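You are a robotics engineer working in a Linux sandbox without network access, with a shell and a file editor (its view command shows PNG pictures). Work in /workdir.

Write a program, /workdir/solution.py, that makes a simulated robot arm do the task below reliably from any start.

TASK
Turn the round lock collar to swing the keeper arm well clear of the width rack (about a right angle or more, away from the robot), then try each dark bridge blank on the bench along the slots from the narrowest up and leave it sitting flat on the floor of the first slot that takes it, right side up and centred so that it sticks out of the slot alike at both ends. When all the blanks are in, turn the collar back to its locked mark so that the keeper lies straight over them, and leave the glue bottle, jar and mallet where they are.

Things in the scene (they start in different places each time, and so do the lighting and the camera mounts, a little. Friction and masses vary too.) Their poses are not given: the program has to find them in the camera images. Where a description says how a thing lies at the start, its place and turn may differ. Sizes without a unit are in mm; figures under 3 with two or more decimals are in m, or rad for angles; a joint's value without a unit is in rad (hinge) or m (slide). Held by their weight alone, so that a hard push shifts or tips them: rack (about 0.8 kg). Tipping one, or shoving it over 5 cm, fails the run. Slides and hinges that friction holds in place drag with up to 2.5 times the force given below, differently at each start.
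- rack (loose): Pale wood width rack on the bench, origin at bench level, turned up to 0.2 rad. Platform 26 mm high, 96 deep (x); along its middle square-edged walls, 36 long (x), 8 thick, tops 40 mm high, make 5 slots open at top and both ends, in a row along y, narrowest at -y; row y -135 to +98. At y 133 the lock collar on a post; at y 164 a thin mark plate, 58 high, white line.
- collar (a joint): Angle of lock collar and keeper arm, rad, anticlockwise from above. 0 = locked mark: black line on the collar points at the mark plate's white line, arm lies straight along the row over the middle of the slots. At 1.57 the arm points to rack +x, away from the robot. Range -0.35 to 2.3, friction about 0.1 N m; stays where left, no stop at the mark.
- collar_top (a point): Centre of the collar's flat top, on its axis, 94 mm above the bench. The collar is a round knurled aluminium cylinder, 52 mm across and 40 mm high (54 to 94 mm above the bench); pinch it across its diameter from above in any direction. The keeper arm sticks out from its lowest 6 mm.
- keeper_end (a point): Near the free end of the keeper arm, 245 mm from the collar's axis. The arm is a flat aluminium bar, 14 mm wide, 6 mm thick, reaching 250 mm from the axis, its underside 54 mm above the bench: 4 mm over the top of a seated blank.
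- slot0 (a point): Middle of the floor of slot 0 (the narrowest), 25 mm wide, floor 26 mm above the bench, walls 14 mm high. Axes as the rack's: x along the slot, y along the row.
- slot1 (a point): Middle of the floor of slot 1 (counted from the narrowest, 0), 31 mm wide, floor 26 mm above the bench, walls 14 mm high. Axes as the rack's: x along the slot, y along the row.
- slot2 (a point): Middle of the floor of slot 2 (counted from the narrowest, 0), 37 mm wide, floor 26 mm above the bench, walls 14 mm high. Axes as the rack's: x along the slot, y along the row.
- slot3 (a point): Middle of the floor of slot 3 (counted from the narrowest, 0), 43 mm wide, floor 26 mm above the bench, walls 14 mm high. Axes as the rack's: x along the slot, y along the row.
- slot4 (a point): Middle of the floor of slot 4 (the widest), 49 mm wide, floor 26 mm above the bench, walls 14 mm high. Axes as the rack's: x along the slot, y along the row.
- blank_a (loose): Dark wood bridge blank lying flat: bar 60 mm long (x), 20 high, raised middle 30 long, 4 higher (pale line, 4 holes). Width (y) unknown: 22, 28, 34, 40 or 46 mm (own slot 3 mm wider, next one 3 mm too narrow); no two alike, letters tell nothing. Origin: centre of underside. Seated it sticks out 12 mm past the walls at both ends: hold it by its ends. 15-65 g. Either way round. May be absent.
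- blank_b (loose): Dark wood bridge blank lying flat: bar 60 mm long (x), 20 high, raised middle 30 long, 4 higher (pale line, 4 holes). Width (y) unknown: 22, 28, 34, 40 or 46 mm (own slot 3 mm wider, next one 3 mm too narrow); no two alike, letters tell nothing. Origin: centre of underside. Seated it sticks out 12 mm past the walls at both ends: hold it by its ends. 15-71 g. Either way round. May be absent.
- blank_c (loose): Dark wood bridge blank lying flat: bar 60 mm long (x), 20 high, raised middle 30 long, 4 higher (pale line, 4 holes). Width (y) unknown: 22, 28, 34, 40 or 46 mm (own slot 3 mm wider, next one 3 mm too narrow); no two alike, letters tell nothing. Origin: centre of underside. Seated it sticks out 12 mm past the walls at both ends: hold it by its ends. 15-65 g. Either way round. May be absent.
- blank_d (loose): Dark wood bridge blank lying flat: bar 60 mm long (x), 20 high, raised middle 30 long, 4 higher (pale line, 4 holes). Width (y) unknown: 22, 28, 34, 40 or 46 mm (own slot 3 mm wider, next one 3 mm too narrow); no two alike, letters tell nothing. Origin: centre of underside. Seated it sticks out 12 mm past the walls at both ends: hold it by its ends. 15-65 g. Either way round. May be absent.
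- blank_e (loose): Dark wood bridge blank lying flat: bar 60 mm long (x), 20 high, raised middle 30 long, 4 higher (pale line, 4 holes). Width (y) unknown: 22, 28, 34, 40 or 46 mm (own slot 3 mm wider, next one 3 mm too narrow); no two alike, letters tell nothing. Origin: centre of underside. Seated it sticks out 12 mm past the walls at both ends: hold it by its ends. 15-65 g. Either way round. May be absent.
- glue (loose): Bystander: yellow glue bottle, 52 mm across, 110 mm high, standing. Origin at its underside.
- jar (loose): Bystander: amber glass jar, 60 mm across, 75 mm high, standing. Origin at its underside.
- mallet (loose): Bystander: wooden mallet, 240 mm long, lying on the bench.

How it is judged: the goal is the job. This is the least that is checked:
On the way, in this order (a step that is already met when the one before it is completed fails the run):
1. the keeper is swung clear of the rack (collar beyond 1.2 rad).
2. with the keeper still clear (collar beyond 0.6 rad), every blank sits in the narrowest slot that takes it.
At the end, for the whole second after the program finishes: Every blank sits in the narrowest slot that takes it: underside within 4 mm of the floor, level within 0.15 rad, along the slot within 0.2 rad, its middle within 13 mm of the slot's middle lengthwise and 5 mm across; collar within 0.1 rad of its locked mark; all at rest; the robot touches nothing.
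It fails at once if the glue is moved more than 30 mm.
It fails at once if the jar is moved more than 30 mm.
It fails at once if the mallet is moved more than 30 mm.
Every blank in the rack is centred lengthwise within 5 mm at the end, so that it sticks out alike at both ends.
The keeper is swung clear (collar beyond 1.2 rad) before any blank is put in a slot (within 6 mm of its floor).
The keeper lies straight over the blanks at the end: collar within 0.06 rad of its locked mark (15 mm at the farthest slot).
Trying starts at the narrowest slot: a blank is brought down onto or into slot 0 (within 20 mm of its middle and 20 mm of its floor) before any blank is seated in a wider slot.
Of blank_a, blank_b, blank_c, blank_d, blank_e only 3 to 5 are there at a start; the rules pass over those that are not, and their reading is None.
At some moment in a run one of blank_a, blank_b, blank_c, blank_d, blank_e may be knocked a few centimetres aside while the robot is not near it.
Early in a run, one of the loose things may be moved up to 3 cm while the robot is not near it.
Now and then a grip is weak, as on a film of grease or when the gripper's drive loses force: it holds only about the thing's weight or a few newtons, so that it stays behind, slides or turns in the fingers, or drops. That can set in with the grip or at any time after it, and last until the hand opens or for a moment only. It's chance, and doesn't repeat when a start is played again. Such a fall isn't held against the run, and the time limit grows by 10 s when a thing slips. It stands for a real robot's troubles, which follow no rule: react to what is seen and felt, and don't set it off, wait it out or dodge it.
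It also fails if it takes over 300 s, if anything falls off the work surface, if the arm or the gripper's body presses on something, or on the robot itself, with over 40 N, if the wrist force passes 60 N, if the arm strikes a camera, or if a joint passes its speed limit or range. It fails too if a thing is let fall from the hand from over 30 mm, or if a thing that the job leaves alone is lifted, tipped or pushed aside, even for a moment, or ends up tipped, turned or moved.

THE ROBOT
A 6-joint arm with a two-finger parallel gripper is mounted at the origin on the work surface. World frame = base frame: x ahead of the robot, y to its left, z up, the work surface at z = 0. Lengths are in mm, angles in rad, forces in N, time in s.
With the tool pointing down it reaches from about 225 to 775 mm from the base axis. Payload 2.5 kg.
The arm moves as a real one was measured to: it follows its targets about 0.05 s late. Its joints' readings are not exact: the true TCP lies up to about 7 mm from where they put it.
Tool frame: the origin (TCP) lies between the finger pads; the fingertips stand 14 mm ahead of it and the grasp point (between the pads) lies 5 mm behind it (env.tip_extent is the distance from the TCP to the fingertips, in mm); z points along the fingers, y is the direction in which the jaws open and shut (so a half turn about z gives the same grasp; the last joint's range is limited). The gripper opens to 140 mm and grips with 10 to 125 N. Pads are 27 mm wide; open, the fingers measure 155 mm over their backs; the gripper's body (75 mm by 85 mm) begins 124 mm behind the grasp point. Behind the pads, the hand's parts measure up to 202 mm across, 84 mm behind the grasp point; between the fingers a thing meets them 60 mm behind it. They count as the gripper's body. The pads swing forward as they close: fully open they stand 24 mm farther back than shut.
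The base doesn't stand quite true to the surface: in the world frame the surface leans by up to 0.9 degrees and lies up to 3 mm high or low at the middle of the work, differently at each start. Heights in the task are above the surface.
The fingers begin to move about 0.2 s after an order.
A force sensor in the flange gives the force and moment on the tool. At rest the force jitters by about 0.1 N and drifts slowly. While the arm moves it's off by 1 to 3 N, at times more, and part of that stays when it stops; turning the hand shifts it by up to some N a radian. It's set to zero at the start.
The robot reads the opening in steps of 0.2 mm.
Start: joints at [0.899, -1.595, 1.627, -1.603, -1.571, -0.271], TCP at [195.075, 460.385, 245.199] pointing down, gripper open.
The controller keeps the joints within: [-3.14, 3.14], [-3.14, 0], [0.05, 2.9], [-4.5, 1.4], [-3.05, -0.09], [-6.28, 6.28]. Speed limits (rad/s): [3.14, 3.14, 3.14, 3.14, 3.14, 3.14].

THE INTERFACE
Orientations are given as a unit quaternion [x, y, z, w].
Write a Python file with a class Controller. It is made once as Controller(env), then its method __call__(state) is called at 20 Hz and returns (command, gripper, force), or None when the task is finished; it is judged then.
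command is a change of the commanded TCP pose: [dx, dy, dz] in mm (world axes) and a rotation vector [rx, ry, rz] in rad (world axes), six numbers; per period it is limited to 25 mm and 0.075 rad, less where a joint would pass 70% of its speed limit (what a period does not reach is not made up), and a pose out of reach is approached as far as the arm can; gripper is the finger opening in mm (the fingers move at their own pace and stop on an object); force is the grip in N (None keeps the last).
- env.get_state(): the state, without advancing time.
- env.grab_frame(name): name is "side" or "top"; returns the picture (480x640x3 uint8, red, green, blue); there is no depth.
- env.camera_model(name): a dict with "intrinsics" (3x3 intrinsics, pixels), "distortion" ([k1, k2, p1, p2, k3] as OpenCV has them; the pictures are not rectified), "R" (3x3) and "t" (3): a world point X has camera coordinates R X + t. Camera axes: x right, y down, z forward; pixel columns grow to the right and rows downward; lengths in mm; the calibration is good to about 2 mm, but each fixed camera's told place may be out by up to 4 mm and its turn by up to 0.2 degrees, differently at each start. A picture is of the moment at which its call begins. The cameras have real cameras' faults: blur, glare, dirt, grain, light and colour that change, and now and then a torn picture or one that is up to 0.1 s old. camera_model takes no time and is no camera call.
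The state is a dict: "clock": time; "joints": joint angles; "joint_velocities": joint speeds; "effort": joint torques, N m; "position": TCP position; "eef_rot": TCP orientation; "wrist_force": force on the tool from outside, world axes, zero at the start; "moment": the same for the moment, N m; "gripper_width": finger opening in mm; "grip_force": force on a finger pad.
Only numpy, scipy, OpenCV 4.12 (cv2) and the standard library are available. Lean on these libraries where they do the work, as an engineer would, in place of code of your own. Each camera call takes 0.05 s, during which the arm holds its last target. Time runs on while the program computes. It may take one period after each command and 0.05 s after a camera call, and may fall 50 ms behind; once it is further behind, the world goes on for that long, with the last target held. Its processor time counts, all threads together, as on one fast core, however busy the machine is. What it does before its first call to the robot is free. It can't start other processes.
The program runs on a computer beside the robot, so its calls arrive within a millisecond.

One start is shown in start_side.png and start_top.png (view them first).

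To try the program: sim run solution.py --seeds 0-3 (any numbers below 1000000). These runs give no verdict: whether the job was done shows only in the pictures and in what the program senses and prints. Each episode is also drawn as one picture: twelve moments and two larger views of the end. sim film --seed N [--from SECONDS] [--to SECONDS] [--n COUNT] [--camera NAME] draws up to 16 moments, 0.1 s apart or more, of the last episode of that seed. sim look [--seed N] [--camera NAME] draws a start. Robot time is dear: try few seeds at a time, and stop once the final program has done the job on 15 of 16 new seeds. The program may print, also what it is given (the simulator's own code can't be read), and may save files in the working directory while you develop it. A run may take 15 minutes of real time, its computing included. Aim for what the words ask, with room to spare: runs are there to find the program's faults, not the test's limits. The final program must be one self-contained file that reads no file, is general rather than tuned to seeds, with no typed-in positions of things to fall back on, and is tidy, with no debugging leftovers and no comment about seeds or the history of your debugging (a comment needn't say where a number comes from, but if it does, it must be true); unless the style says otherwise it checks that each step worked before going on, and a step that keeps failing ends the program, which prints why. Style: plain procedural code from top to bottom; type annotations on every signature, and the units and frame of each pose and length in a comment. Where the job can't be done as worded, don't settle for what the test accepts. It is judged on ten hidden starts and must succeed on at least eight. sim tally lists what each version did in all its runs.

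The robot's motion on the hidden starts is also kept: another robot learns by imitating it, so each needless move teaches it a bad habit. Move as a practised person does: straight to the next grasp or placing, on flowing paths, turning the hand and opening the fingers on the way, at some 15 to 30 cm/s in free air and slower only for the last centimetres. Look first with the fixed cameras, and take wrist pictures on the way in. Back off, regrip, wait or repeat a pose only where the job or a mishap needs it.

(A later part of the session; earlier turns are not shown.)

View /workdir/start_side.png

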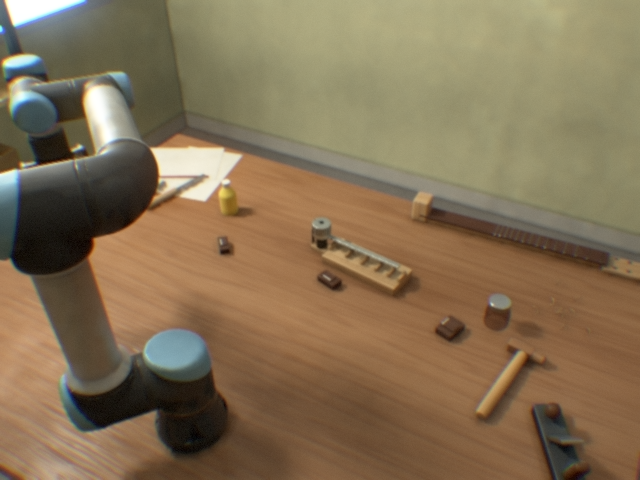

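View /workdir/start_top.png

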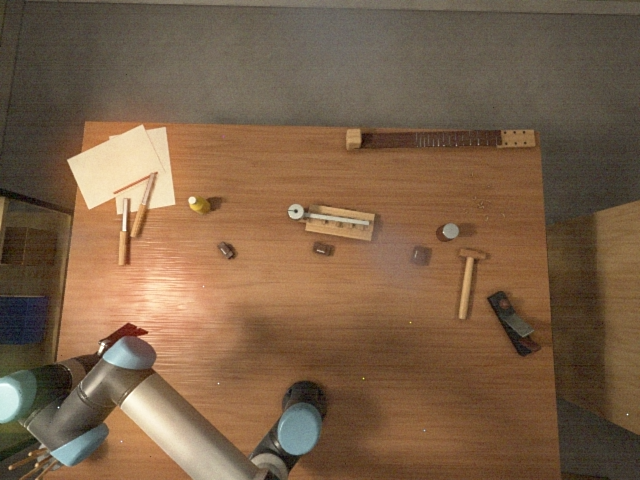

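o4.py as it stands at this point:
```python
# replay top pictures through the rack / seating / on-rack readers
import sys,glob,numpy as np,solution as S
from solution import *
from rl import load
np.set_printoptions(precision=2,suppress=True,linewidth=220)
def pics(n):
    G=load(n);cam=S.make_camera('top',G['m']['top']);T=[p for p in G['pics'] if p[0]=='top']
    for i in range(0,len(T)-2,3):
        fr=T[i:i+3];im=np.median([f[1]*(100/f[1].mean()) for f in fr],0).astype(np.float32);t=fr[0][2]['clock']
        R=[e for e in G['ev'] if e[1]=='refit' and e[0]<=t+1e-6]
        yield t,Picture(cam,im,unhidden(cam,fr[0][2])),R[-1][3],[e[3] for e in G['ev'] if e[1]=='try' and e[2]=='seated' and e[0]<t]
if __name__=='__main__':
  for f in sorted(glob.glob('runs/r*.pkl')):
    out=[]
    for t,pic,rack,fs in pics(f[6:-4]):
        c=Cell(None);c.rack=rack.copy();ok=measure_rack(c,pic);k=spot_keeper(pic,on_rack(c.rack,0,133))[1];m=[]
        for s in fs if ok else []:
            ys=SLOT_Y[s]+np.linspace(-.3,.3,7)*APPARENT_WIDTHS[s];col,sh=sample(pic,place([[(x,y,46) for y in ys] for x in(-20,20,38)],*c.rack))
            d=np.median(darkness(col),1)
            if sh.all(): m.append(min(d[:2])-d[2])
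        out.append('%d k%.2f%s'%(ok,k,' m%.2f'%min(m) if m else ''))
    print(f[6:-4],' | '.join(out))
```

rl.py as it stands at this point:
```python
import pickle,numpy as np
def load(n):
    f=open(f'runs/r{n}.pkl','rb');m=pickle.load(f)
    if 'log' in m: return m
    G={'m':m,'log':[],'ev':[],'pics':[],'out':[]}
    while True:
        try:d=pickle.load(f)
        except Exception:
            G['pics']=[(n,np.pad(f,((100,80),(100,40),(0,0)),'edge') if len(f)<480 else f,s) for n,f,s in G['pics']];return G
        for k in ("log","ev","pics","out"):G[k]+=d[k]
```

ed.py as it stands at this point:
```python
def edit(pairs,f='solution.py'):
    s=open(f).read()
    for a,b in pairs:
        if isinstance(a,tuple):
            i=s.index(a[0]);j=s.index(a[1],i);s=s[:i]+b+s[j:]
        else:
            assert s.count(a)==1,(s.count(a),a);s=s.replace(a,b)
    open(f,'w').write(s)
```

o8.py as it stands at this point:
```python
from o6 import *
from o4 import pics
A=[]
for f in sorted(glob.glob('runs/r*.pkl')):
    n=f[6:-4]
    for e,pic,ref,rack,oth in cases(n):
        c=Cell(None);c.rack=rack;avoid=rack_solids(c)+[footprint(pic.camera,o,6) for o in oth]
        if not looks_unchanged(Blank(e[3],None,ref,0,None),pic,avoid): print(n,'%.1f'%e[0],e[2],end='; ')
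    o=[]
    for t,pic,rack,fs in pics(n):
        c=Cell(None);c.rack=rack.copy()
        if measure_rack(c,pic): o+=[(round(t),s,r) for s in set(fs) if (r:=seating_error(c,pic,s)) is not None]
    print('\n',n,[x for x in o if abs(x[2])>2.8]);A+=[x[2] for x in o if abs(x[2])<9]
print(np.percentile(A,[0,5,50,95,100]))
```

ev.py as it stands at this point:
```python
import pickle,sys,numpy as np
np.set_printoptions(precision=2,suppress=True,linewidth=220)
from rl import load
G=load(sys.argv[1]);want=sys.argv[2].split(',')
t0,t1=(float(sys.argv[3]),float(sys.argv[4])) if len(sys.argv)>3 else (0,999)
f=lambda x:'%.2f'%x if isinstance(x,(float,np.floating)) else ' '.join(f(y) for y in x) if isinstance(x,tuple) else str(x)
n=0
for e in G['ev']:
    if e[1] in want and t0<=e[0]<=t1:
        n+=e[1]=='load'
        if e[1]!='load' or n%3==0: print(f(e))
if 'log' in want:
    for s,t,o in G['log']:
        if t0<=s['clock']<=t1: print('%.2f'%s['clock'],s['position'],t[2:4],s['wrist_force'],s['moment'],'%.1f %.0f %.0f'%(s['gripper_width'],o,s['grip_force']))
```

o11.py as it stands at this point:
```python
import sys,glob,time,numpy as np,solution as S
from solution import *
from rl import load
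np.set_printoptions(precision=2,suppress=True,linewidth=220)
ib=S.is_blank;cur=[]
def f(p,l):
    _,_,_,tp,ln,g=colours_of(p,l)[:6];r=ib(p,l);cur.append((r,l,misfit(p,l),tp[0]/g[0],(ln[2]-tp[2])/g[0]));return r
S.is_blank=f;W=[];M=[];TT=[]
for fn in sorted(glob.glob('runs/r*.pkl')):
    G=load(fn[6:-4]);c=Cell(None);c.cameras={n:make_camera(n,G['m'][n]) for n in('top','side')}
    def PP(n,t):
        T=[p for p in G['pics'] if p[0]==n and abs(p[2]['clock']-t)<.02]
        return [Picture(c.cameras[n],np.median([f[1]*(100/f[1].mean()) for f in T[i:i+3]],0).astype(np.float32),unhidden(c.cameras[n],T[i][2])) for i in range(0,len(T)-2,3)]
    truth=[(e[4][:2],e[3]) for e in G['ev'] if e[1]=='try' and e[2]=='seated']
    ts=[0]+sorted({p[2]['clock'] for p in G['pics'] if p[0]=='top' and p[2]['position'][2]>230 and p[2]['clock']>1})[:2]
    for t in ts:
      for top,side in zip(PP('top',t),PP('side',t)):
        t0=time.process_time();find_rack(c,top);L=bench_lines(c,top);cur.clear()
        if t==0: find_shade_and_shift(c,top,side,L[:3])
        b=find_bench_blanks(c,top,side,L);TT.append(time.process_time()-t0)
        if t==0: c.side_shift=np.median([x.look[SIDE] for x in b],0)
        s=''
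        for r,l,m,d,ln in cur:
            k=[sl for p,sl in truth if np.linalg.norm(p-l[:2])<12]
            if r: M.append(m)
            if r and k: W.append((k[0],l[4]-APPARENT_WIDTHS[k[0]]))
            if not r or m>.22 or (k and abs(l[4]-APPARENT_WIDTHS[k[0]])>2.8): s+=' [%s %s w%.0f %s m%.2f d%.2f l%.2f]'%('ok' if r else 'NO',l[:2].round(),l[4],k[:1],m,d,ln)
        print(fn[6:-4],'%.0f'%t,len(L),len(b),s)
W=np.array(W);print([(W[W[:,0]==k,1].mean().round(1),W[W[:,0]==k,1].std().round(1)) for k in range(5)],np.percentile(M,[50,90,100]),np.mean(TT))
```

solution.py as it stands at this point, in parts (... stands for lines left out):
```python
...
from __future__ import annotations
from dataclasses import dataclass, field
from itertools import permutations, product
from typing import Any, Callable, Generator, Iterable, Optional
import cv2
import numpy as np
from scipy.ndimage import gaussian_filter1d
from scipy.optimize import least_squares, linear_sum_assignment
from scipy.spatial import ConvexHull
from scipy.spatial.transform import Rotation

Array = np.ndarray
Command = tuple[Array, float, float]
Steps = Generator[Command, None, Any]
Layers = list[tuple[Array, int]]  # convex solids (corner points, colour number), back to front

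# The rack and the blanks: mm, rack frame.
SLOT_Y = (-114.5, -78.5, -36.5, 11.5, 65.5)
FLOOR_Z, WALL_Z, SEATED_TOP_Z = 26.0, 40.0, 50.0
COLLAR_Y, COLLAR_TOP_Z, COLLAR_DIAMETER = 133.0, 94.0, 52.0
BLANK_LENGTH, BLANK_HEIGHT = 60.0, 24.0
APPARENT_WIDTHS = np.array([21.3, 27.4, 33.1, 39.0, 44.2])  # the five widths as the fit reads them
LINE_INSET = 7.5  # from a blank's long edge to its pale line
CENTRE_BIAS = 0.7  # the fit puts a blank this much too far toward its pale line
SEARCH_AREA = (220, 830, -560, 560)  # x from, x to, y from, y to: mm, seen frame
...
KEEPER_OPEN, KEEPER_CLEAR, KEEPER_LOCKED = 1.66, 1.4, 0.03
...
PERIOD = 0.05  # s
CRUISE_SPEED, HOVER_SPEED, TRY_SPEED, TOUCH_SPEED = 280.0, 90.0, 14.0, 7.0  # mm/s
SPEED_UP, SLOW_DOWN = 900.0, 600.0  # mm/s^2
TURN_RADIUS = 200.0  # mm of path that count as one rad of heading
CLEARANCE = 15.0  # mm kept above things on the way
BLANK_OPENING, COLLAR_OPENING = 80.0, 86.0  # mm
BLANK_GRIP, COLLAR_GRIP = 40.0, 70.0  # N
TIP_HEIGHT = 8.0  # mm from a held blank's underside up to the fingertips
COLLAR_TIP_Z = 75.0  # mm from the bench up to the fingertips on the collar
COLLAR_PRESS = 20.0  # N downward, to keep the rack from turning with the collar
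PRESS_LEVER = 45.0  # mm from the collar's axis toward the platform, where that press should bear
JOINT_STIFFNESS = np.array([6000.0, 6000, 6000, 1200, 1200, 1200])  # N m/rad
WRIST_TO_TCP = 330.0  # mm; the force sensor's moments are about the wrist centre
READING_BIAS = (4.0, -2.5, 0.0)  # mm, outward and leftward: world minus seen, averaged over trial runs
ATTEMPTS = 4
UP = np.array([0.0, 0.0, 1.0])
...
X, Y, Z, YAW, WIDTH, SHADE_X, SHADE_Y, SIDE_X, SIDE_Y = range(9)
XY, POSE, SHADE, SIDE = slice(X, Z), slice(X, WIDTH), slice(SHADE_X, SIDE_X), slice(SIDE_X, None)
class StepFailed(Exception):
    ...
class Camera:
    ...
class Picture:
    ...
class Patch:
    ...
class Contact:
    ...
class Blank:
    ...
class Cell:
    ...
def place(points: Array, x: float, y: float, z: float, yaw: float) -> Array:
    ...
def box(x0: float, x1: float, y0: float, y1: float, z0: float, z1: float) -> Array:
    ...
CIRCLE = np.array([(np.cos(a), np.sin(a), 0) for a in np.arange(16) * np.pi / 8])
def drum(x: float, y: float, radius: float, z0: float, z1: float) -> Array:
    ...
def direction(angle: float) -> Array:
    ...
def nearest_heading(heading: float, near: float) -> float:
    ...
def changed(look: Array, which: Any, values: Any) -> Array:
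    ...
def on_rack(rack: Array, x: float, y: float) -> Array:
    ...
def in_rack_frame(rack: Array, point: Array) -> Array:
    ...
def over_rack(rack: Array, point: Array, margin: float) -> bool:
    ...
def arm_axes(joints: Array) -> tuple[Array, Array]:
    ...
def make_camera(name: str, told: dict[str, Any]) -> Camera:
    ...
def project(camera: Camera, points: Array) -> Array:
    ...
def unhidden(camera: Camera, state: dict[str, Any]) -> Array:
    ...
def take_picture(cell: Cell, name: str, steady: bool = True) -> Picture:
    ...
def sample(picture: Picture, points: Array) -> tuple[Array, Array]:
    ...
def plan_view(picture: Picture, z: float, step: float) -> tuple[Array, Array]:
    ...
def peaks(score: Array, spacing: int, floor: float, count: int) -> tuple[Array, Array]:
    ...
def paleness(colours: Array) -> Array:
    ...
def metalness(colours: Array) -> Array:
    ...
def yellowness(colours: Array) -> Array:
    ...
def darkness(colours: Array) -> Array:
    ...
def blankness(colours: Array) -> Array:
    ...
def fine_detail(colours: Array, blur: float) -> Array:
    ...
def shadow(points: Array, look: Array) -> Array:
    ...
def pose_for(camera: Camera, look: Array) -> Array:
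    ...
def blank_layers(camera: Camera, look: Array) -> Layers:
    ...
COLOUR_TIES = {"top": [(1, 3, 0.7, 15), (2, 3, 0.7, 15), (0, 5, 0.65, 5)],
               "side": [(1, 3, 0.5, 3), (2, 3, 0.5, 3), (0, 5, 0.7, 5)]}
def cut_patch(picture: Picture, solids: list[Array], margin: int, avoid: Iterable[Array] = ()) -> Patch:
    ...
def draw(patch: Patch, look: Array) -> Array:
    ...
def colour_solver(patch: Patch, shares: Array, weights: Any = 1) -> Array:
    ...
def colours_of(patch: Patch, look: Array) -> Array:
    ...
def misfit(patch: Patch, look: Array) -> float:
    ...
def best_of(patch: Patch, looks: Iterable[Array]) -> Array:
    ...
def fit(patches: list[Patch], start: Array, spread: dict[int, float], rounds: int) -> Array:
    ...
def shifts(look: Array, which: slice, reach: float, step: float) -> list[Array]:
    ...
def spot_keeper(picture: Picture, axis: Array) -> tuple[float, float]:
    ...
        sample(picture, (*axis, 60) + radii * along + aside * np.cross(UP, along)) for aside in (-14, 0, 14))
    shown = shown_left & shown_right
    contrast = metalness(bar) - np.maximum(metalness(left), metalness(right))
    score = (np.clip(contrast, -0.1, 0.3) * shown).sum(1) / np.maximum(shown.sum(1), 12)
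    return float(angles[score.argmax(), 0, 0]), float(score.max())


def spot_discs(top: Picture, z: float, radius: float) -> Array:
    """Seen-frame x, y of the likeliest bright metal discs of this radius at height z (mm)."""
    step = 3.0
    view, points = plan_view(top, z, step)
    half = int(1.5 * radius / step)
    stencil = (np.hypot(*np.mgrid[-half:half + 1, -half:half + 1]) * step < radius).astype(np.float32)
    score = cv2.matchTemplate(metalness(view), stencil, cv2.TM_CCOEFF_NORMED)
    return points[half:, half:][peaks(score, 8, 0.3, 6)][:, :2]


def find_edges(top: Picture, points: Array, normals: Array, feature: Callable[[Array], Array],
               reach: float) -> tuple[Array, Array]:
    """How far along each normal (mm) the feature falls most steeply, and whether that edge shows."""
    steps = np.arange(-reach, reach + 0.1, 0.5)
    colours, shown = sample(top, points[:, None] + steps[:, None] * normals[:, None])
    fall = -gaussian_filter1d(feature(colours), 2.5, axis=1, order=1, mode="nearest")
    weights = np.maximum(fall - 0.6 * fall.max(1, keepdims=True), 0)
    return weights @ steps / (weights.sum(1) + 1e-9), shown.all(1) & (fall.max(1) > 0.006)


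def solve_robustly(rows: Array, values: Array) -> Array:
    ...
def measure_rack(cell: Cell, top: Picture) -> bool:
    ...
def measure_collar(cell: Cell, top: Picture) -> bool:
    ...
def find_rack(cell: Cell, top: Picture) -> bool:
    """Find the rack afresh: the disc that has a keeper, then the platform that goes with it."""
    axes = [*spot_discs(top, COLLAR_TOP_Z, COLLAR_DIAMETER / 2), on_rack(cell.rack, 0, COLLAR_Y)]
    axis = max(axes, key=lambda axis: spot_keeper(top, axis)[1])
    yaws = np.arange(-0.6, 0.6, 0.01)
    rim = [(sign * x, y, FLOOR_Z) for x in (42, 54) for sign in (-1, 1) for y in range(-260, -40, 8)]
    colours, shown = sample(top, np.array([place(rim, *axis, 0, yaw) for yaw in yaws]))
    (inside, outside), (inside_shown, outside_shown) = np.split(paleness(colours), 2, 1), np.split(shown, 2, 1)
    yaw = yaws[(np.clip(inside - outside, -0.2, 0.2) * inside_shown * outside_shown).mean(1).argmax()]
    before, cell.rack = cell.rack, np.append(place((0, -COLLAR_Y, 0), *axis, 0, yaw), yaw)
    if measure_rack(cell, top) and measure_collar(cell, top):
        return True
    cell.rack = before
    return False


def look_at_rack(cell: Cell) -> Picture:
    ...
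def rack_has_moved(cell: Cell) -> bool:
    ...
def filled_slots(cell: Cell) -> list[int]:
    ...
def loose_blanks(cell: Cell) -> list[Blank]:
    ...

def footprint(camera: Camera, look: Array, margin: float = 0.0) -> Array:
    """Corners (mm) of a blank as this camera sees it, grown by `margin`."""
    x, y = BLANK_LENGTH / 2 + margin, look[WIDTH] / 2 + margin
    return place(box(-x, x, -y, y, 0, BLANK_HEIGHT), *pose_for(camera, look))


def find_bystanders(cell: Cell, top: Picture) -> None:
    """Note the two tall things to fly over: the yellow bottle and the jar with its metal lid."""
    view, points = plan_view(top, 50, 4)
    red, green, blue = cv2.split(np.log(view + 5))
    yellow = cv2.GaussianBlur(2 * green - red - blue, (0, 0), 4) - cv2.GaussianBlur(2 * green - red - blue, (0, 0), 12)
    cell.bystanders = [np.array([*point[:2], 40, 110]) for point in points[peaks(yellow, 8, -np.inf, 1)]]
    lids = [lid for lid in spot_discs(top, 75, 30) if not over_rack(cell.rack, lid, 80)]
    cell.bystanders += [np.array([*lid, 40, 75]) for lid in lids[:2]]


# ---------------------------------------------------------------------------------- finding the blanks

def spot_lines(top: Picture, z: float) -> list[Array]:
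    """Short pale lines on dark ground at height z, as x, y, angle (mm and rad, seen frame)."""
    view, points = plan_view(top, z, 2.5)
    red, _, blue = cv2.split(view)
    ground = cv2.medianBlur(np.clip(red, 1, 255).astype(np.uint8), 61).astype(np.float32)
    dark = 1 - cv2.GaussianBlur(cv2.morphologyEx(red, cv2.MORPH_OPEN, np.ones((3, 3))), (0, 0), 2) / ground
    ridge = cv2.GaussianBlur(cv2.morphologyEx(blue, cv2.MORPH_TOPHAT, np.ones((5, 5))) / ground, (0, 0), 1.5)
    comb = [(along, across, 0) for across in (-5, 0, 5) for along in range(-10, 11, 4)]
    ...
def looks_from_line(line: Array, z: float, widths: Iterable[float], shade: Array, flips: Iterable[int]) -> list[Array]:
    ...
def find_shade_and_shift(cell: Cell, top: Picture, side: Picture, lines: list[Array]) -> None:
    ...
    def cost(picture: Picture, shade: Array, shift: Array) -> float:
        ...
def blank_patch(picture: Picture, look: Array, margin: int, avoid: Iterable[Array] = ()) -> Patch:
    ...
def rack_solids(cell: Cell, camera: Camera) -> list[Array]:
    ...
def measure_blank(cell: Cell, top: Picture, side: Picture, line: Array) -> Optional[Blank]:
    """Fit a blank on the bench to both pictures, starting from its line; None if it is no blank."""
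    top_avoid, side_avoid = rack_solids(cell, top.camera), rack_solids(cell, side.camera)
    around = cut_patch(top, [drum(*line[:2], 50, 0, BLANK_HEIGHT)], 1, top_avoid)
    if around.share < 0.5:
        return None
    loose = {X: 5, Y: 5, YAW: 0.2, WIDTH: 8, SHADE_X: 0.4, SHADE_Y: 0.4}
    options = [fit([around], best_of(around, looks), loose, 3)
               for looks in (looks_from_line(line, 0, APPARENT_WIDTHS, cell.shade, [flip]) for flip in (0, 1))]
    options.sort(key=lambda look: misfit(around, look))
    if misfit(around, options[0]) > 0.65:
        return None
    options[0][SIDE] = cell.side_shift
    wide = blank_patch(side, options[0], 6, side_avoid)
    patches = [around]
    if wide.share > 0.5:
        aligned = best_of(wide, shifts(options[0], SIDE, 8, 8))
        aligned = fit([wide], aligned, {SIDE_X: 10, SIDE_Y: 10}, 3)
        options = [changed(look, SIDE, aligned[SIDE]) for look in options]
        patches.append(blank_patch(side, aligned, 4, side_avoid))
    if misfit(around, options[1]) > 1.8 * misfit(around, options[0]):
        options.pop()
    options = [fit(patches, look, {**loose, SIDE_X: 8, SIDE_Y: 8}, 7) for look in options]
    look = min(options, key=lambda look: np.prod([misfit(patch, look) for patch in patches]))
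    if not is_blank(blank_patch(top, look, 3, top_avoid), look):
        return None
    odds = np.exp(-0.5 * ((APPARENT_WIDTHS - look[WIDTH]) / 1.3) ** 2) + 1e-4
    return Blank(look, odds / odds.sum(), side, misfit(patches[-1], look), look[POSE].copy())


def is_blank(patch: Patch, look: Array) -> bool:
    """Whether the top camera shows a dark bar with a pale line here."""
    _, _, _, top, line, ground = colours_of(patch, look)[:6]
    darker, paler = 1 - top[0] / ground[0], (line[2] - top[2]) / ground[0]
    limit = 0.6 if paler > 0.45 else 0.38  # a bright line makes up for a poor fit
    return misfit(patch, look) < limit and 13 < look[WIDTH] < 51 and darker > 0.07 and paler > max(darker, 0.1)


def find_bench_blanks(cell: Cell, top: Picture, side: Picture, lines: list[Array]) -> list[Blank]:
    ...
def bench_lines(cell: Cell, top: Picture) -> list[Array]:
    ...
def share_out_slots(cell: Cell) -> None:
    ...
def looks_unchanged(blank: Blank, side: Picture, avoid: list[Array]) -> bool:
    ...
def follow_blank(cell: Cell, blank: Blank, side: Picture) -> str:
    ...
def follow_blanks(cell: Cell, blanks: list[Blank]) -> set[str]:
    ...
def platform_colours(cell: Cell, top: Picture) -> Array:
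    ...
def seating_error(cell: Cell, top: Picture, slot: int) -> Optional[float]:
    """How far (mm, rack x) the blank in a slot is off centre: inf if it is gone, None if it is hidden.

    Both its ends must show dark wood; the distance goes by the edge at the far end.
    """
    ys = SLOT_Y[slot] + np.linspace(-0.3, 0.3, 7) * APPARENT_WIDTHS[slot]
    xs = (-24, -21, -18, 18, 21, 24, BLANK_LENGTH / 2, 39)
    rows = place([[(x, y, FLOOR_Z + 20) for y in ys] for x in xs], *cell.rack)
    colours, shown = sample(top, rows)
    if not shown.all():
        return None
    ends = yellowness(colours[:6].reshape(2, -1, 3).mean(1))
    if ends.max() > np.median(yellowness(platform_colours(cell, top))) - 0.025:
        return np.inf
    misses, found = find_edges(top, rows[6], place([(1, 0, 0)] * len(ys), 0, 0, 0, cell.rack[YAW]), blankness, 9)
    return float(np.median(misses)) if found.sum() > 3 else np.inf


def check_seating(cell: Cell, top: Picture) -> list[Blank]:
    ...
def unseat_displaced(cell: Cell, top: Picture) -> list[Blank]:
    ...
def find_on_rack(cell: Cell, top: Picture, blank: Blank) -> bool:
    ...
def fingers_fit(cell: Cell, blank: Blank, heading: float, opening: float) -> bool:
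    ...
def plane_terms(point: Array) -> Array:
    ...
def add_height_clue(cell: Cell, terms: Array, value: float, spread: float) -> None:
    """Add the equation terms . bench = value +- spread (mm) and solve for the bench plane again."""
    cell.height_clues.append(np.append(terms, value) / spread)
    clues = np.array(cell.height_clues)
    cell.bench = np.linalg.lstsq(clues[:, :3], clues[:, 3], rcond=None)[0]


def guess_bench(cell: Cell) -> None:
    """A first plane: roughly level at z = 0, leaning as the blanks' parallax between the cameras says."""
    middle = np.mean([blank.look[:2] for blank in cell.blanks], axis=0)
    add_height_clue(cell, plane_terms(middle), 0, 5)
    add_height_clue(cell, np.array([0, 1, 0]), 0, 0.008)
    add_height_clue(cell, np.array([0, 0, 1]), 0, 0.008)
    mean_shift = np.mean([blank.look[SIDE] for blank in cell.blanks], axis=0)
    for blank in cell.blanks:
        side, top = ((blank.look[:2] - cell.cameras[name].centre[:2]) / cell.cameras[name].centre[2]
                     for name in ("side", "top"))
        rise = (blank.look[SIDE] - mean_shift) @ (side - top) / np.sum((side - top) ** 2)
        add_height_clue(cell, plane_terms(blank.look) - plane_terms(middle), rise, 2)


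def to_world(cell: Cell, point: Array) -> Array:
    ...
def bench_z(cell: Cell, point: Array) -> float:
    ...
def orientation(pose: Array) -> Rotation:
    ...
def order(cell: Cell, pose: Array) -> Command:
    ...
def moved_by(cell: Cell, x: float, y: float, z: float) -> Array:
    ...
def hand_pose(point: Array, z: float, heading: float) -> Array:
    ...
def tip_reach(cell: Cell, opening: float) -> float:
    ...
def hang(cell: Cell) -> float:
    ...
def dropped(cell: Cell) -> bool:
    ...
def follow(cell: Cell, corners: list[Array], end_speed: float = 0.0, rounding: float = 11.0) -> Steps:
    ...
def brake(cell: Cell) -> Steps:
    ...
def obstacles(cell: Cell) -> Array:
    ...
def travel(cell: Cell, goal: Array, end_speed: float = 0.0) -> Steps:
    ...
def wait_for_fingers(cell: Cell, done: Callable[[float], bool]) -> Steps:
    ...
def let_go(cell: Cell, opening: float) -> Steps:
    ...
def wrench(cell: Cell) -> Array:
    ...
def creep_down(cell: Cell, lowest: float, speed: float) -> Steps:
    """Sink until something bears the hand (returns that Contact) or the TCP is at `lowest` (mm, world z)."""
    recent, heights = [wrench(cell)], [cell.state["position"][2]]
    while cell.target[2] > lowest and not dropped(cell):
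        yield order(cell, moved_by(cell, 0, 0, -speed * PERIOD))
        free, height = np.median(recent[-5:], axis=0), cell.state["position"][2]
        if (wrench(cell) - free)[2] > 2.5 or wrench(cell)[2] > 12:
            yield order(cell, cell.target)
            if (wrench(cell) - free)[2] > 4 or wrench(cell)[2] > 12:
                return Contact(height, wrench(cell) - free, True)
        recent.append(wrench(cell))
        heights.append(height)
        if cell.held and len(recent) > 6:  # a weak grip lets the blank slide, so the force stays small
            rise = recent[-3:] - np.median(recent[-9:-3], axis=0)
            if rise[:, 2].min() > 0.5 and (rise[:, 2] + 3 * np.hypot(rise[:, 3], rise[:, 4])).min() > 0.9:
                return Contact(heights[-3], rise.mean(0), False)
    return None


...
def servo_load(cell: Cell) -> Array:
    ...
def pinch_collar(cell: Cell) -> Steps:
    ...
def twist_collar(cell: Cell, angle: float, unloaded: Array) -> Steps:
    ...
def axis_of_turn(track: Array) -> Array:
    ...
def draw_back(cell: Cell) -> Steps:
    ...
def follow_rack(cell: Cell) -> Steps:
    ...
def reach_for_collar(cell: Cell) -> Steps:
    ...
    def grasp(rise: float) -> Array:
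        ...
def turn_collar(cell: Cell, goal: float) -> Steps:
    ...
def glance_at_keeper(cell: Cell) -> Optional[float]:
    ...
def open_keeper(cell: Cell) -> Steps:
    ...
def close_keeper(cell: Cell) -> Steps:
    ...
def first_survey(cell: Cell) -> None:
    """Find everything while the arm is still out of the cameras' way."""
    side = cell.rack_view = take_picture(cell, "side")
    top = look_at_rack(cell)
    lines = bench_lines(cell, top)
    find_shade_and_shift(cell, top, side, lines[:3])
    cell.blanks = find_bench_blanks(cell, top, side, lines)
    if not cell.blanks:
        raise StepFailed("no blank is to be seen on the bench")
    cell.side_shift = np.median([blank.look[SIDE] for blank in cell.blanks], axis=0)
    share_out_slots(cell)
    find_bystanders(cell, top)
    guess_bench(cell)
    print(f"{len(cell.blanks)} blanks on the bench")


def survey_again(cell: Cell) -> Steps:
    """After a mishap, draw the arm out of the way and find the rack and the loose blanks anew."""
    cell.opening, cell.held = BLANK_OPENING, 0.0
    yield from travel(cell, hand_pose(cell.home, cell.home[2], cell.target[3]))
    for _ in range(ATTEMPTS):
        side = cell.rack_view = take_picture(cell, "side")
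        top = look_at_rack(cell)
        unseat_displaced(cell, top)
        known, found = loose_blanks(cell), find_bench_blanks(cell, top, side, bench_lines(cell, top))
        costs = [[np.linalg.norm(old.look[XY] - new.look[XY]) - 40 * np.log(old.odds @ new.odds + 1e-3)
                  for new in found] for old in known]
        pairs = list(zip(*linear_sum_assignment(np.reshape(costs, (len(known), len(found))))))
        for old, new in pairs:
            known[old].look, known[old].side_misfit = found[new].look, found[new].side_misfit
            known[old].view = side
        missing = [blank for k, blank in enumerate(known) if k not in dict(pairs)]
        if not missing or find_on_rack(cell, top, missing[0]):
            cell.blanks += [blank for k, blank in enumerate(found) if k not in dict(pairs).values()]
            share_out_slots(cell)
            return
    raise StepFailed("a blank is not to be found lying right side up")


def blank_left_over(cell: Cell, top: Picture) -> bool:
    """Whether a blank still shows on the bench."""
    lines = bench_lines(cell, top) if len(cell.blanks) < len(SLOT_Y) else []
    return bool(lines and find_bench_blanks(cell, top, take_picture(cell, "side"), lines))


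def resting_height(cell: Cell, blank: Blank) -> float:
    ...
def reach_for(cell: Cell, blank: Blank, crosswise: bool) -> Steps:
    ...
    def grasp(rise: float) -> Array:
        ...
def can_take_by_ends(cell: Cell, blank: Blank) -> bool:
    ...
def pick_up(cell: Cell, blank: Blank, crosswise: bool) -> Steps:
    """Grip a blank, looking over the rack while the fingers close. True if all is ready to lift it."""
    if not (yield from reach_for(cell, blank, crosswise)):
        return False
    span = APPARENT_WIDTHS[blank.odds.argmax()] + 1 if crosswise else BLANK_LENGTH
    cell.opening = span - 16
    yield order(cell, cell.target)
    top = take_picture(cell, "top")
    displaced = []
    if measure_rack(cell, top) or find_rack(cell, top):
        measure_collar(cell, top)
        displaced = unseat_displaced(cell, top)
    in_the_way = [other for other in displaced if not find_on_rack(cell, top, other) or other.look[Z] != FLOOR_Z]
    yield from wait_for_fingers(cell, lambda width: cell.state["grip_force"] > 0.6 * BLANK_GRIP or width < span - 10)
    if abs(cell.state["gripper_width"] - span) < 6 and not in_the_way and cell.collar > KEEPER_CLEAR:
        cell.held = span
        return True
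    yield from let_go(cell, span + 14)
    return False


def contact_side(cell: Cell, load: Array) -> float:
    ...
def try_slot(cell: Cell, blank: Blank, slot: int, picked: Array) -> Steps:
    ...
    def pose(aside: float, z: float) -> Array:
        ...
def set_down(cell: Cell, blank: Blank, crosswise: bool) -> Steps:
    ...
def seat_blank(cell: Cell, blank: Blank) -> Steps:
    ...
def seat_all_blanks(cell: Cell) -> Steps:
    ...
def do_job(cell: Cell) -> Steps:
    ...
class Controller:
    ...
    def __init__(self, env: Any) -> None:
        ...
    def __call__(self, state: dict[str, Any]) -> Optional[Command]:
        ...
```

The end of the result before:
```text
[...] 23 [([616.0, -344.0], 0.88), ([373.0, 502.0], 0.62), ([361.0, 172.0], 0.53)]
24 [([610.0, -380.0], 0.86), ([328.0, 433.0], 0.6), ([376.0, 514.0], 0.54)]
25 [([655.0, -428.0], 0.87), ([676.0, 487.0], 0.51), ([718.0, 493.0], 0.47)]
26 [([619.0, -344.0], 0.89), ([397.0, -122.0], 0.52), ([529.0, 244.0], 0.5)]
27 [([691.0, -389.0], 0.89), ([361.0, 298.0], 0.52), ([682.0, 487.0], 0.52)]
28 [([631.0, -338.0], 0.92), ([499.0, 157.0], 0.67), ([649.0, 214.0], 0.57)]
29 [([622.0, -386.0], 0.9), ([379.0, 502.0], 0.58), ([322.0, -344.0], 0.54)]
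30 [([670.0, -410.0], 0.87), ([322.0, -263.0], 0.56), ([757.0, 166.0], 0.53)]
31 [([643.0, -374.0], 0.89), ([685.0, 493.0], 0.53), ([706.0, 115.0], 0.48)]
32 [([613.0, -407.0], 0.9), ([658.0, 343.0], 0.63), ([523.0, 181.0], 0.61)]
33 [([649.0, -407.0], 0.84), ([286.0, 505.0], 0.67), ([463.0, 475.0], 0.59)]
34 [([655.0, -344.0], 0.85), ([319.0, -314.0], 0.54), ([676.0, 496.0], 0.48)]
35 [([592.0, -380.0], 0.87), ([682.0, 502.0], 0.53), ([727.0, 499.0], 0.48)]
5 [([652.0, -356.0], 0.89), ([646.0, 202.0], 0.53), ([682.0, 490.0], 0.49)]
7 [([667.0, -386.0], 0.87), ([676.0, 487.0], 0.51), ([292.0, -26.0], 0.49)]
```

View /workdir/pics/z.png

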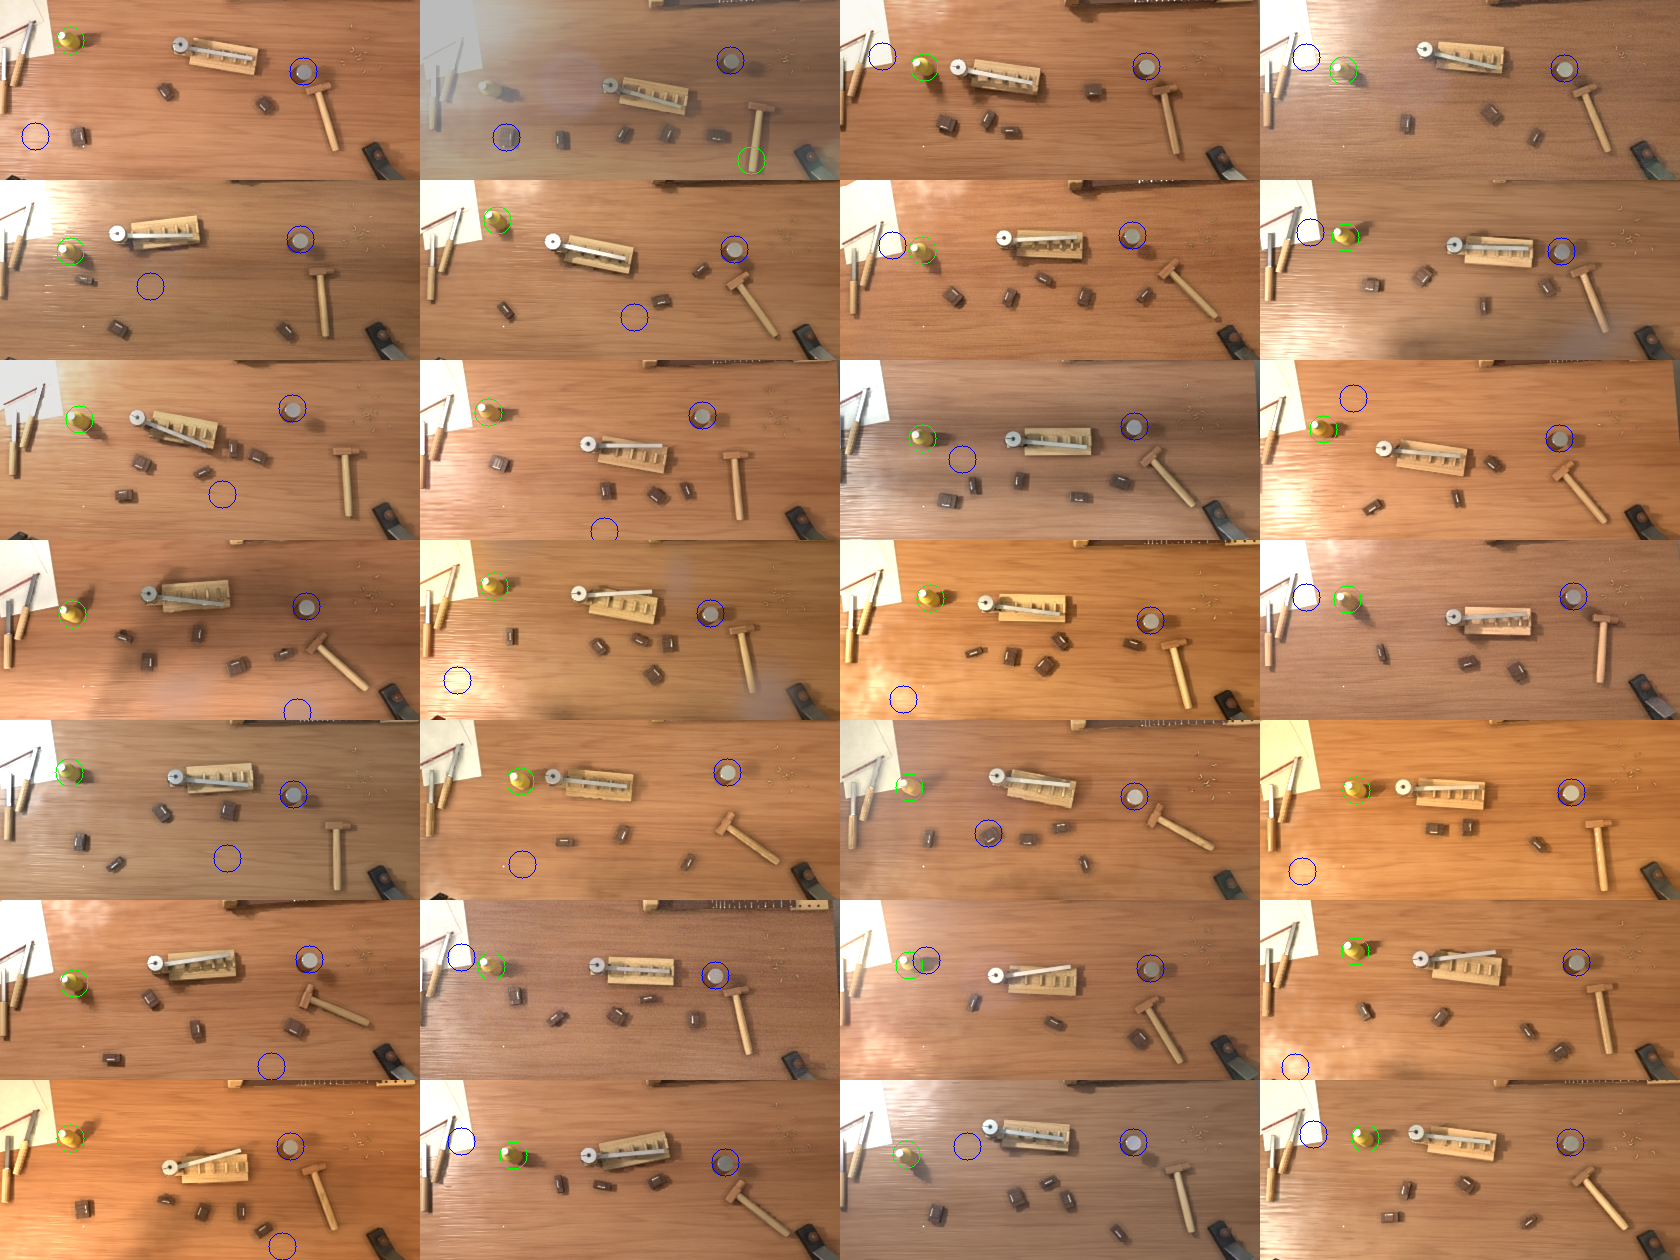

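```bash
cd /workdir && export OMP_NUM_THREADS=1 OPENBLAS_NUM_THREADS=1; python3 - <<'E'
import glob,numpy as np,solution as S
from solution import *
from o4 import pics
from rl import load
np.set_printoptions(precision=2,suppress=True,linewidth=200)
ib=S.is_blank;cur=[]
def f(p,l):
    _,_,_,tp,ln,g=colours_of(p,l)[:6];r=ib(p,l);cur.append((r,l[4],misfit(p,l),1-tp[0]/g[0],(ln[2]-tp[2])/g[0]));return r
S.is_blank=f
for fn in sorted(glob.glob('runs/r*.pkl')):
    t,top,rack,fs=next(pics(fn[6:-4]))
    c=Cell(None);c.rack=rack;find_bystanders(c,top)
    step=3.;view,points=plan_view(top,50,step);half=15
    st=(np.hypot(*np.mgrid[-half:half+1,-half:half+1])*step<28).astype(np.float32)
    sc=cv2.matchTemplate(yellowness(view),st,cv2.TM_CCOEFF_NORMED);pk=peaks(sc,8,.3,6);P=points[half:,half:][pk][:,:2]
    r=[(p,s) for p,s in zip(P,sc[pk]) if not over_rack(rack,p,40)]
    G=load(fn[6:-4]);cam=make_camera('side',G['m']['side']);T=[p for p in G['pics'] if p[0]=='side'][:3]
    side=Picture(cam,np.median([f[1]*(100/f[1].mean()) for f in T],0).astype(np.float32),unhidden(cam,T[0][2]))
    lk=[e[3] for e in G['ev'] if e[1]=='fblank'][0];c.shade=lk[SHADE];c.side_shift=lk[SIDE];cur.clear()
    for a in np.arange(6):
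        measure_blank(c,top,side,np.array([*(c.bystanders[1][:2]+(8,-8)+25*direction(a)),a+1.57]))
    print(fn[6:-4],c.bystanders[0][:2],[(p.tolist(),round(float(s),2)) for p,s in r[:2]],[np.array(x[1:]) for x in cur if x[0]])
E
```

```text
10 [712 412] [([712.0, 412.0], 0.83), ([382.0, -506.0], 0.59)] [array([22.58,  0.56,  0.23,  0.55])]
11 [ 328 -464] [([586.0, 442.0], 0.79), ([673.0, -410.0], 0.76)] []
12 [648 356] [([649.0, 355.0], 0.81), ([658.0, -413.0], 0.7)] []
13 [644 372] [([646.0, 379.0], 0.83), ([640.0, -395.0], 0.8)] []
14 [604 404] [([604.0, 409.0], 0.82), ([364.0, -464.0], 0.62)] []
15 [732 420] [([730.0, 421.0], 0.82), ([496.0, -437.0], 0.55)] []
16 [664 388] [([661.0, 388.0], 0.81), ([700.0, -347.0], 0.65)] []
17 [668 384] [([667.0, 385.0], 0.84), ([532.0, -437.0], 0.57)] []
18 [648 408] [([646.0, 406.0], 0.8), ([520.0, -515.0], 0.6)] []
19 [712 416] [([712.0, 412.0], 0.82), ([373.0, -443.0], 0.57)] [array([24.77,  0.58,  0.22,  0.87])]
20 [600 348] [([601.0, 349.0], 0.82), ([643.0, -380.0], 0.71)] []
21 [664 412] [([664.0, 412.0], 0.82), ([361.0, -515.0], 0.56)] []
22 [628 412] [([628.0, 409.0], 0.84), ([646.0, -383.0], 0.72)] []
23 [700 408] [([700.0, 406.0], 0.84), ([373.0, 514.0], 0.76)] []
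24 [672 372] [([673.0, 367.0], 0.83), ([613.0, -458.0], 0.68)] []
25 [672 356] [([670.0, 361.0], 0.82), ([400.0, -509.0], 0.51)] []
26 [684 428] [([685.0, 427.0], 0.82), ([481.0, -494.0], 0.56)] []
27 [648 328] [([649.0, 325.0], 0.82), ([700.0, -398.0], 0.72)] [array([22.44,  0.59,  0.18,  0.61])]
28 [660 444] [([661.0, 442.0], 0.78), ([703.0, 139.0], 0.65)] []
29 [648 336] [([649.0, 328.0], 0.8), ([625.0, -470.0], 0.61)] []
30 [616 388] [([616.0, 388.0], 0.82), ([712.0, 340.0], 0.56)] []
31 [664 400] [([664.0, 403.0], 0.81), ([433.0, -479.0], 0.56)] []
32 [648 412] [([607.0, 118.0], 0.87), ([655.0, 415.0], 0.82)] []
33 [676 336] [([679.0, 334.0], 0.83), ([367.0, 457.0], 0.66)] []
34 [672 416] [([670.0, 415.0], 0.82), ([400.0, -488.0], 0.54)] []
35 [636 336] [([634.0, 337.0], 0.82), ([598.0, -386.0], 0.63)] [array([22.73,  0.52,  0.23,  0.73])]
5 [624 416] [([622.0, 421.0], 0.81), ([721.0, 133.0], 0.78)] []
7 [672 316] [([670.0, 316.0], 0.83), ([673.0, -392.0], 0.75)] [array([22.35,  0.57,  0.18,  0.46])]
```

```bash
cd /workdir && export OMP_NUM_THREADS=1 OPENBLAS_NUM_THREADS=1; cat > e4.py <<'E'
from ed import edit
edit([
('''def spot_discs(top: Picture, z: float, radius: float) -> Array:
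    """Seen-frame x, y of the likeliest bright metal discs of this radius at height z (mm)."""''',
'''def spot_discs(top: Picture, z: float, radius: float, feature: Feature) -> Array:
    """Seen-frame x, y of the likeliest discs of this radius at height z (mm) that stand out in a feature."""'''),
("cv2.matchTemplate(metalness(view), stencil","cv2.matchTemplate(feature(view), stencil"),
("peaks(score, 8, 0.3, 6)","peaks(score, 8, 0.2, 8)"),
("Layers = list","Feature = Callable[[Array], Array]  # colours to one number each\nLayers = list"),
("normals: Array, feature: Callable[[Array], Array],\n               reach: float)","normals: Array, feature: Feature, reach: float)"),
("COLLAR_DIAMETER / 2), on_rack","COLLAR_DIAMETER / 2, metalness), on_rack"),
(("def find_bystanders(","# ---------------------------------------------------------------------------------- finding the blanks"),'''def find_bystanders(cell: Cell, top: Picture) -> None:
    """Note the two tall things to fly over: the jar by its metal lid and the bottle by its colour."""
    cell.bystanders = []
    for feature, z, height in ((metalness, 75, 75), (yellowness, 50, 110)):
        spots = [spot for spot in spot_discs(top, z, 29, feature)
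                 if not over_rack(cell.rack, spot, 80) and not near_bystander(cell, spot)]
        cell.bystanders += [np.array([*spot, 40, height]) for spot in spots[:1]]


def near_bystander(cell: Cell, point: Array) -> bool:
    """Whether a seen-frame point (mm) may be part of the jar or the bottle."""
    return any(np.linalg.norm(point[:2] - thing[:2]) < 60 for thing in cell.bystanders)


'''),
("    if misfit(around, options[0]) > 0.65:","    if misfit(around, options[0]) > 0.55:"),
("    if not is_blank(blank_patch(top, look, 3, top_avoid), look):","    if not is_blank(blank_patch(top, look, 3, top_avoid), look, 0.25 if near_bystander(cell, line) else 0.44):"),
('''def is_blank(patch: Patch, look: Array) -> bool:
    """Whether the top camera shows a dark bar with a pale line here."""''','''def is_blank(patch: Patch, look: Array, limit: float) -> bool:
    """Whether the top camera shows a dark bar with a pale line here, with a misfit under `limit`."""'''),
("    limit = 0.6 if paler > 0.45 else 0.38  # a bright line makes up for a poor fit\n",""),
("    lines = bench_lines(cell, top)\n    find_shade","    find_bystanders(cell, top)\n    lines = bench_lines(cell, top)\n    find_shade"),
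("    find_bystanders(cell, top)\n    guess_bench","    guess_bench"),
("        unseat_displaced(cell, top)\n        known","        find_bystanders(cell, top)\n        unseat_displaced(cell, top)\n        known"),
('''    ends = yellowness(colours[:6].reshape(2, -1, 3).mean(1))
    if ends.max() > np.median(yellowness(platform_colours(cell, top))) - 0.025:
''','''    ends, platform = (0.06 * darkness(wood) - yellowness(wood)
                      for wood in (colours[:6].reshape(2, -1, 3).mean(1), platform_colours(cell, top)))
    if ends.min() < np.median(platform) + 0.04:
'''),
('''            if rise[:, 2].min() > 0.5 and (rise[:, 2] + 3 * np.hypot(rise[:, 3], rise[:, 4])).min() > 0.9:
''','''            upward, sideways = rise[:, 2], np.hypot(rise[:, 3], rise[:, 4]) * 1000 / WRIST_TO_TCP
            if np.all((upward > 0.5) & (upward + sideways > 0.9) & (upward > 0.8 * sideways)):  # not just rubbing
'''),
])
E
python3 e4.py
sed -i 's/def f(p,l):/def f(p,l,lim):/; s/r=ib(p,l);/r=ib(p,l,lim);/; s/find_rack(c,top);L=/find_rack(c,top);find_bystanders(c,top);L=/; s/len(L),len(b),s)/len(L),len(b),np.array(c.bystanders)[:,:2].ravel(),s)/' o11.py; python3 o11.py | cut -c1-150; sed -i 's/^    for e,pic,ref.*/    for e in []:/' o8.py; python3 o8.py | grep -v '\[\]' | grep .; python3 ev.py 31 log 51.5 53.7 | awk 'NR%3==0'
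```

```text
10 0 3 3 [ 622. -398.  712.  412.] 
11 0 5 5 [ 667. -401.  586.  442.]  [ok [ 415. -356.] w37 [] m0.22 d0.75 l0.61] [ok [ 426. -181.] w30 [2] m0.12 d0.77 l0.65]
12 0 4 4 [ 655. -401.  649.  355.] 
12 40 1 1 [ 655. -401.  649.  355.] 
13 0 3 3 [ 637. -386.  646.  379.] 
14 0 6 3 [ 658. -374.  604.  409.]  [NO [608. 366.] w8 [] m0.26 d1.18 l0.26] [NO [649. 387.] w23 [] m0.42 d1.24 l-0.04]
15 0 3 3 [ 634. -404.  730.  421.]  [ok [ 575. -297.] w16 [0] m0.12 d0.72 l0.84]
16 0 5 5 [ 694. -341.  661.  388.]  [ok [ 499. -384.] w17 [0] m0.23 d0.73 l0.86]
17 0 4 4 [ 625. -353.  667.  382.]  [ok [ 507. -317.] w34 [2] m0.28 d0.82 l1.01]
17 54 0 0 [ 625. -353.  667.  382.] 
17 67 1 1 [ 625. -353.  667.  382.] 
18 0 5 5 [ 694. -332.  646.  406.]  [ok [ 565. -134.] w31 [1] m0.33 d0.73 l1.02]
18 13 5 5 [ 694. -332.  646.  406.]  [ok [ 565. -133.] w30 [1] m0.34 d0.73 l1.05]
18 13 5 5 [ 694. -332.  646.  406.]  [ok [ 565. -133.] w29 [1] m0.34 d0.73 l1.04]
18 13 5 5 [ 694. -332.  646.  406.]  [ok [ 565. -133.] w29 [1] m0.34 d0.73 l1.05]
18 13 5 5 [ 694. -332.  646.  406.]  [ok [ 565. -133.] w29 [1] m0.34 d0.73 l1.04]
19 0 4 4 [ 697. -323.  712.  412.] 
19 34 2 2 [ 697. -323.  712.  412.] 
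20 0 6 5 [ 640. -374.  601.  349.]  [NO [638. 561.] w29 [] m0.60 d0.80 l-0.15]
21 0 3 3 [ 619. -386.  664.  412.] 
22 0 6 5 [ 640. -377.  628.  409.]  [ok [551. 248.] w18 [0] m0.14 d0.72 l0.94]
22 23 4 4 [ 640. -377.  628.  409.]  [ok [464. 165.] w44 [3] m0.16 d0.65 l0.91]
22 38 6 4 [ 640. -377.  628.  409.]  [NO [389. 343.] w8 [] m0.46 d1.10 l-0.10] [NO [357. 336.] w36 [] m0.37 d1.05 l0.17]
23 0 5 5 [ 616. -344.  700.  406.] 
23 38 2 2 [ 616. -344.  700.  406.] 
24 0 5 5 [ 607. -380.  673.  367.] 
25 0 3 3 [ 655. -425.  673.  361.] 
26 0 4 4 [ 619. -341.  685.  427.] 
27 0 3 3 [ 691. -389.  649.  325.] 
28 0 5 5 [ 631. -338.  661.  442.] 
29 0 3 3 [ 622. -386.  649.  328.] 
29 22 3 3 [ 622. -386.  649.  328.] 
29 40 2 2 [ 622. -386.  649.  328.] 
30 0 4 4 [ 670. -410.  616.  388.] 
31 0 5 5 [ 643. -374.  664.  403.] 
31 47 1 1 [ 643. -374.  664.  403.] 
31 57 1 1 [ 643. -374.  664.  403.] 
32 0 4 3 [ 613. -407.  655.  415.]  [NO [ 622. -421.] w58 [] m0.50 d0.97 l0.35]
32 44 1 0 [ 613. -407.  655.  415.]  [NO [ 621. -421.] w58 [] m0.52 d0.97 l0.34]
33 0 4 4 [ 649. -407.  679.  334.]  [ok [ 351. -366.] w42 [3] m0.12 d0.65 l0.82]
34 0 5 5 [ 655. -341.  670.  412.] 
35 0 3 3 [ 592. -380.  637.  337.] 
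35 33 1 1 [ 592. -380.  637.  337.] 
5 0 5 5 [ 652. -356.  622.  418.] 
5 45 0 0 [ 652. -356.  622.  418.] 
7 0 4 4 [ 667. -386.  670.  316.] 
[(np.float64(-1.4), np.float64(1.6)), (np.float64(0.4), np.float64(1.4)), (np.float64(-0.6), np.float64(1.4)), (np.float64(-0.4), np.float64(1.8)), (n
 12 [(17, 0, inf)]
 17 [(46, 0, inf), (54, 0, inf), (67, 0, inf), (70, 0, inf)]
 24 [(17, 0, -2.9075919964056456)]
 28 [(38, 3, -3.439260277160224), (49, 3, -3.230382639574983)]
 31 [(31, 0, -3.00106263246658), (47, 1, inf), (57, 1, inf)]
 32 [(36, 1, inf), (44, 1, inf), (51, 1, inf)]
 7 [(42, 0, -4.611286299613316)]
[-4.61 -1.96 -0.24  1.28  2.56]
51.60 [ 683.66 -183.53   64.81] [64.16 -0.01] [-1.04  0.31  0.18] [-0.03 -0.01 -0.02] 72.0 72 0
51.75 [ 683.65 -183.53   63.77] [63.11 -0.01] [-1.11  0.27  0.04] [-0.02 -0.   -0.02] 72.0 72 0
51.90 [ 683.77 -183.54   62.8 ] [62.06 -0.01] [-0.04  0.64  1.69] [ 0.06 -0.28 -0.02] 72.0 72 1
52.05 [ 684.09 -183.55   62.42] [61.71 -0.01] [0.45 0.82 3.46] [ 0.15 -0.66 -0.01] 72.0 72 2
52.20 [ 684.33 -183.57   62.12] [61.01 -0.01] [1.47 0.82 4.85] [ 0.2  -1.06 -0.01] 72.0 72 3
52.35 [ 684.66 -183.59   61.67] [59.96 -0.01] [3.04 1.1  7.33] [ 0.29 -1.63 -0.01] 72.0 72 4
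52.50 [ 684.99 -183.61   61.28] [59.26 -0.01] [4.36 1.37 8.67] [ 0.35 -2.06 -0.  ] 72.0 72 4
52.65 [ 685.4  -183.64   60.68] [58.56 -0.01] [ 6.41  1.52 11.33] [ 0.43 -2.86  0.01] 72.0 72 6
52.80 [ 685.68 -183.65   60.26] [57.86 -0.01] [ 7.86  1.94 12.58] [ 0.49 -3.34  0.01] 72.0 72 7
52.95 [ 685.35 -183.59   60.95] [62.7  -0.01] [4.32 0.9  7.65] [ 0.28 -2.04 -0.01] 72.0 72 4
53.10 [ 683.8  -183.55   63.47] [63.26 -0.01] [-0.51  0.34 -0.07] [-0.02 -0.01 -0.02] 72.0 44 0
53.40 [ 685.68 -183.92   65.47] [63.26 -0.01] [ 5.65  0.68 13.11] [ 0.01 -2.75 -0.03] 44.4 74 7
53.55 [ 685.65 -183.92   65.5 ] [63.26 -0.01] [ 7.12  0.67 12.77] [ 0.01 -2.98 -0.03] 44.2 74 6
53.70 [ 683.57 -183.46   63.6 ] [67.72 -0.01] [-0.85  0.25 -0.8 ] [-0.03 -0.01 -0.02] 73.6 80 0
```

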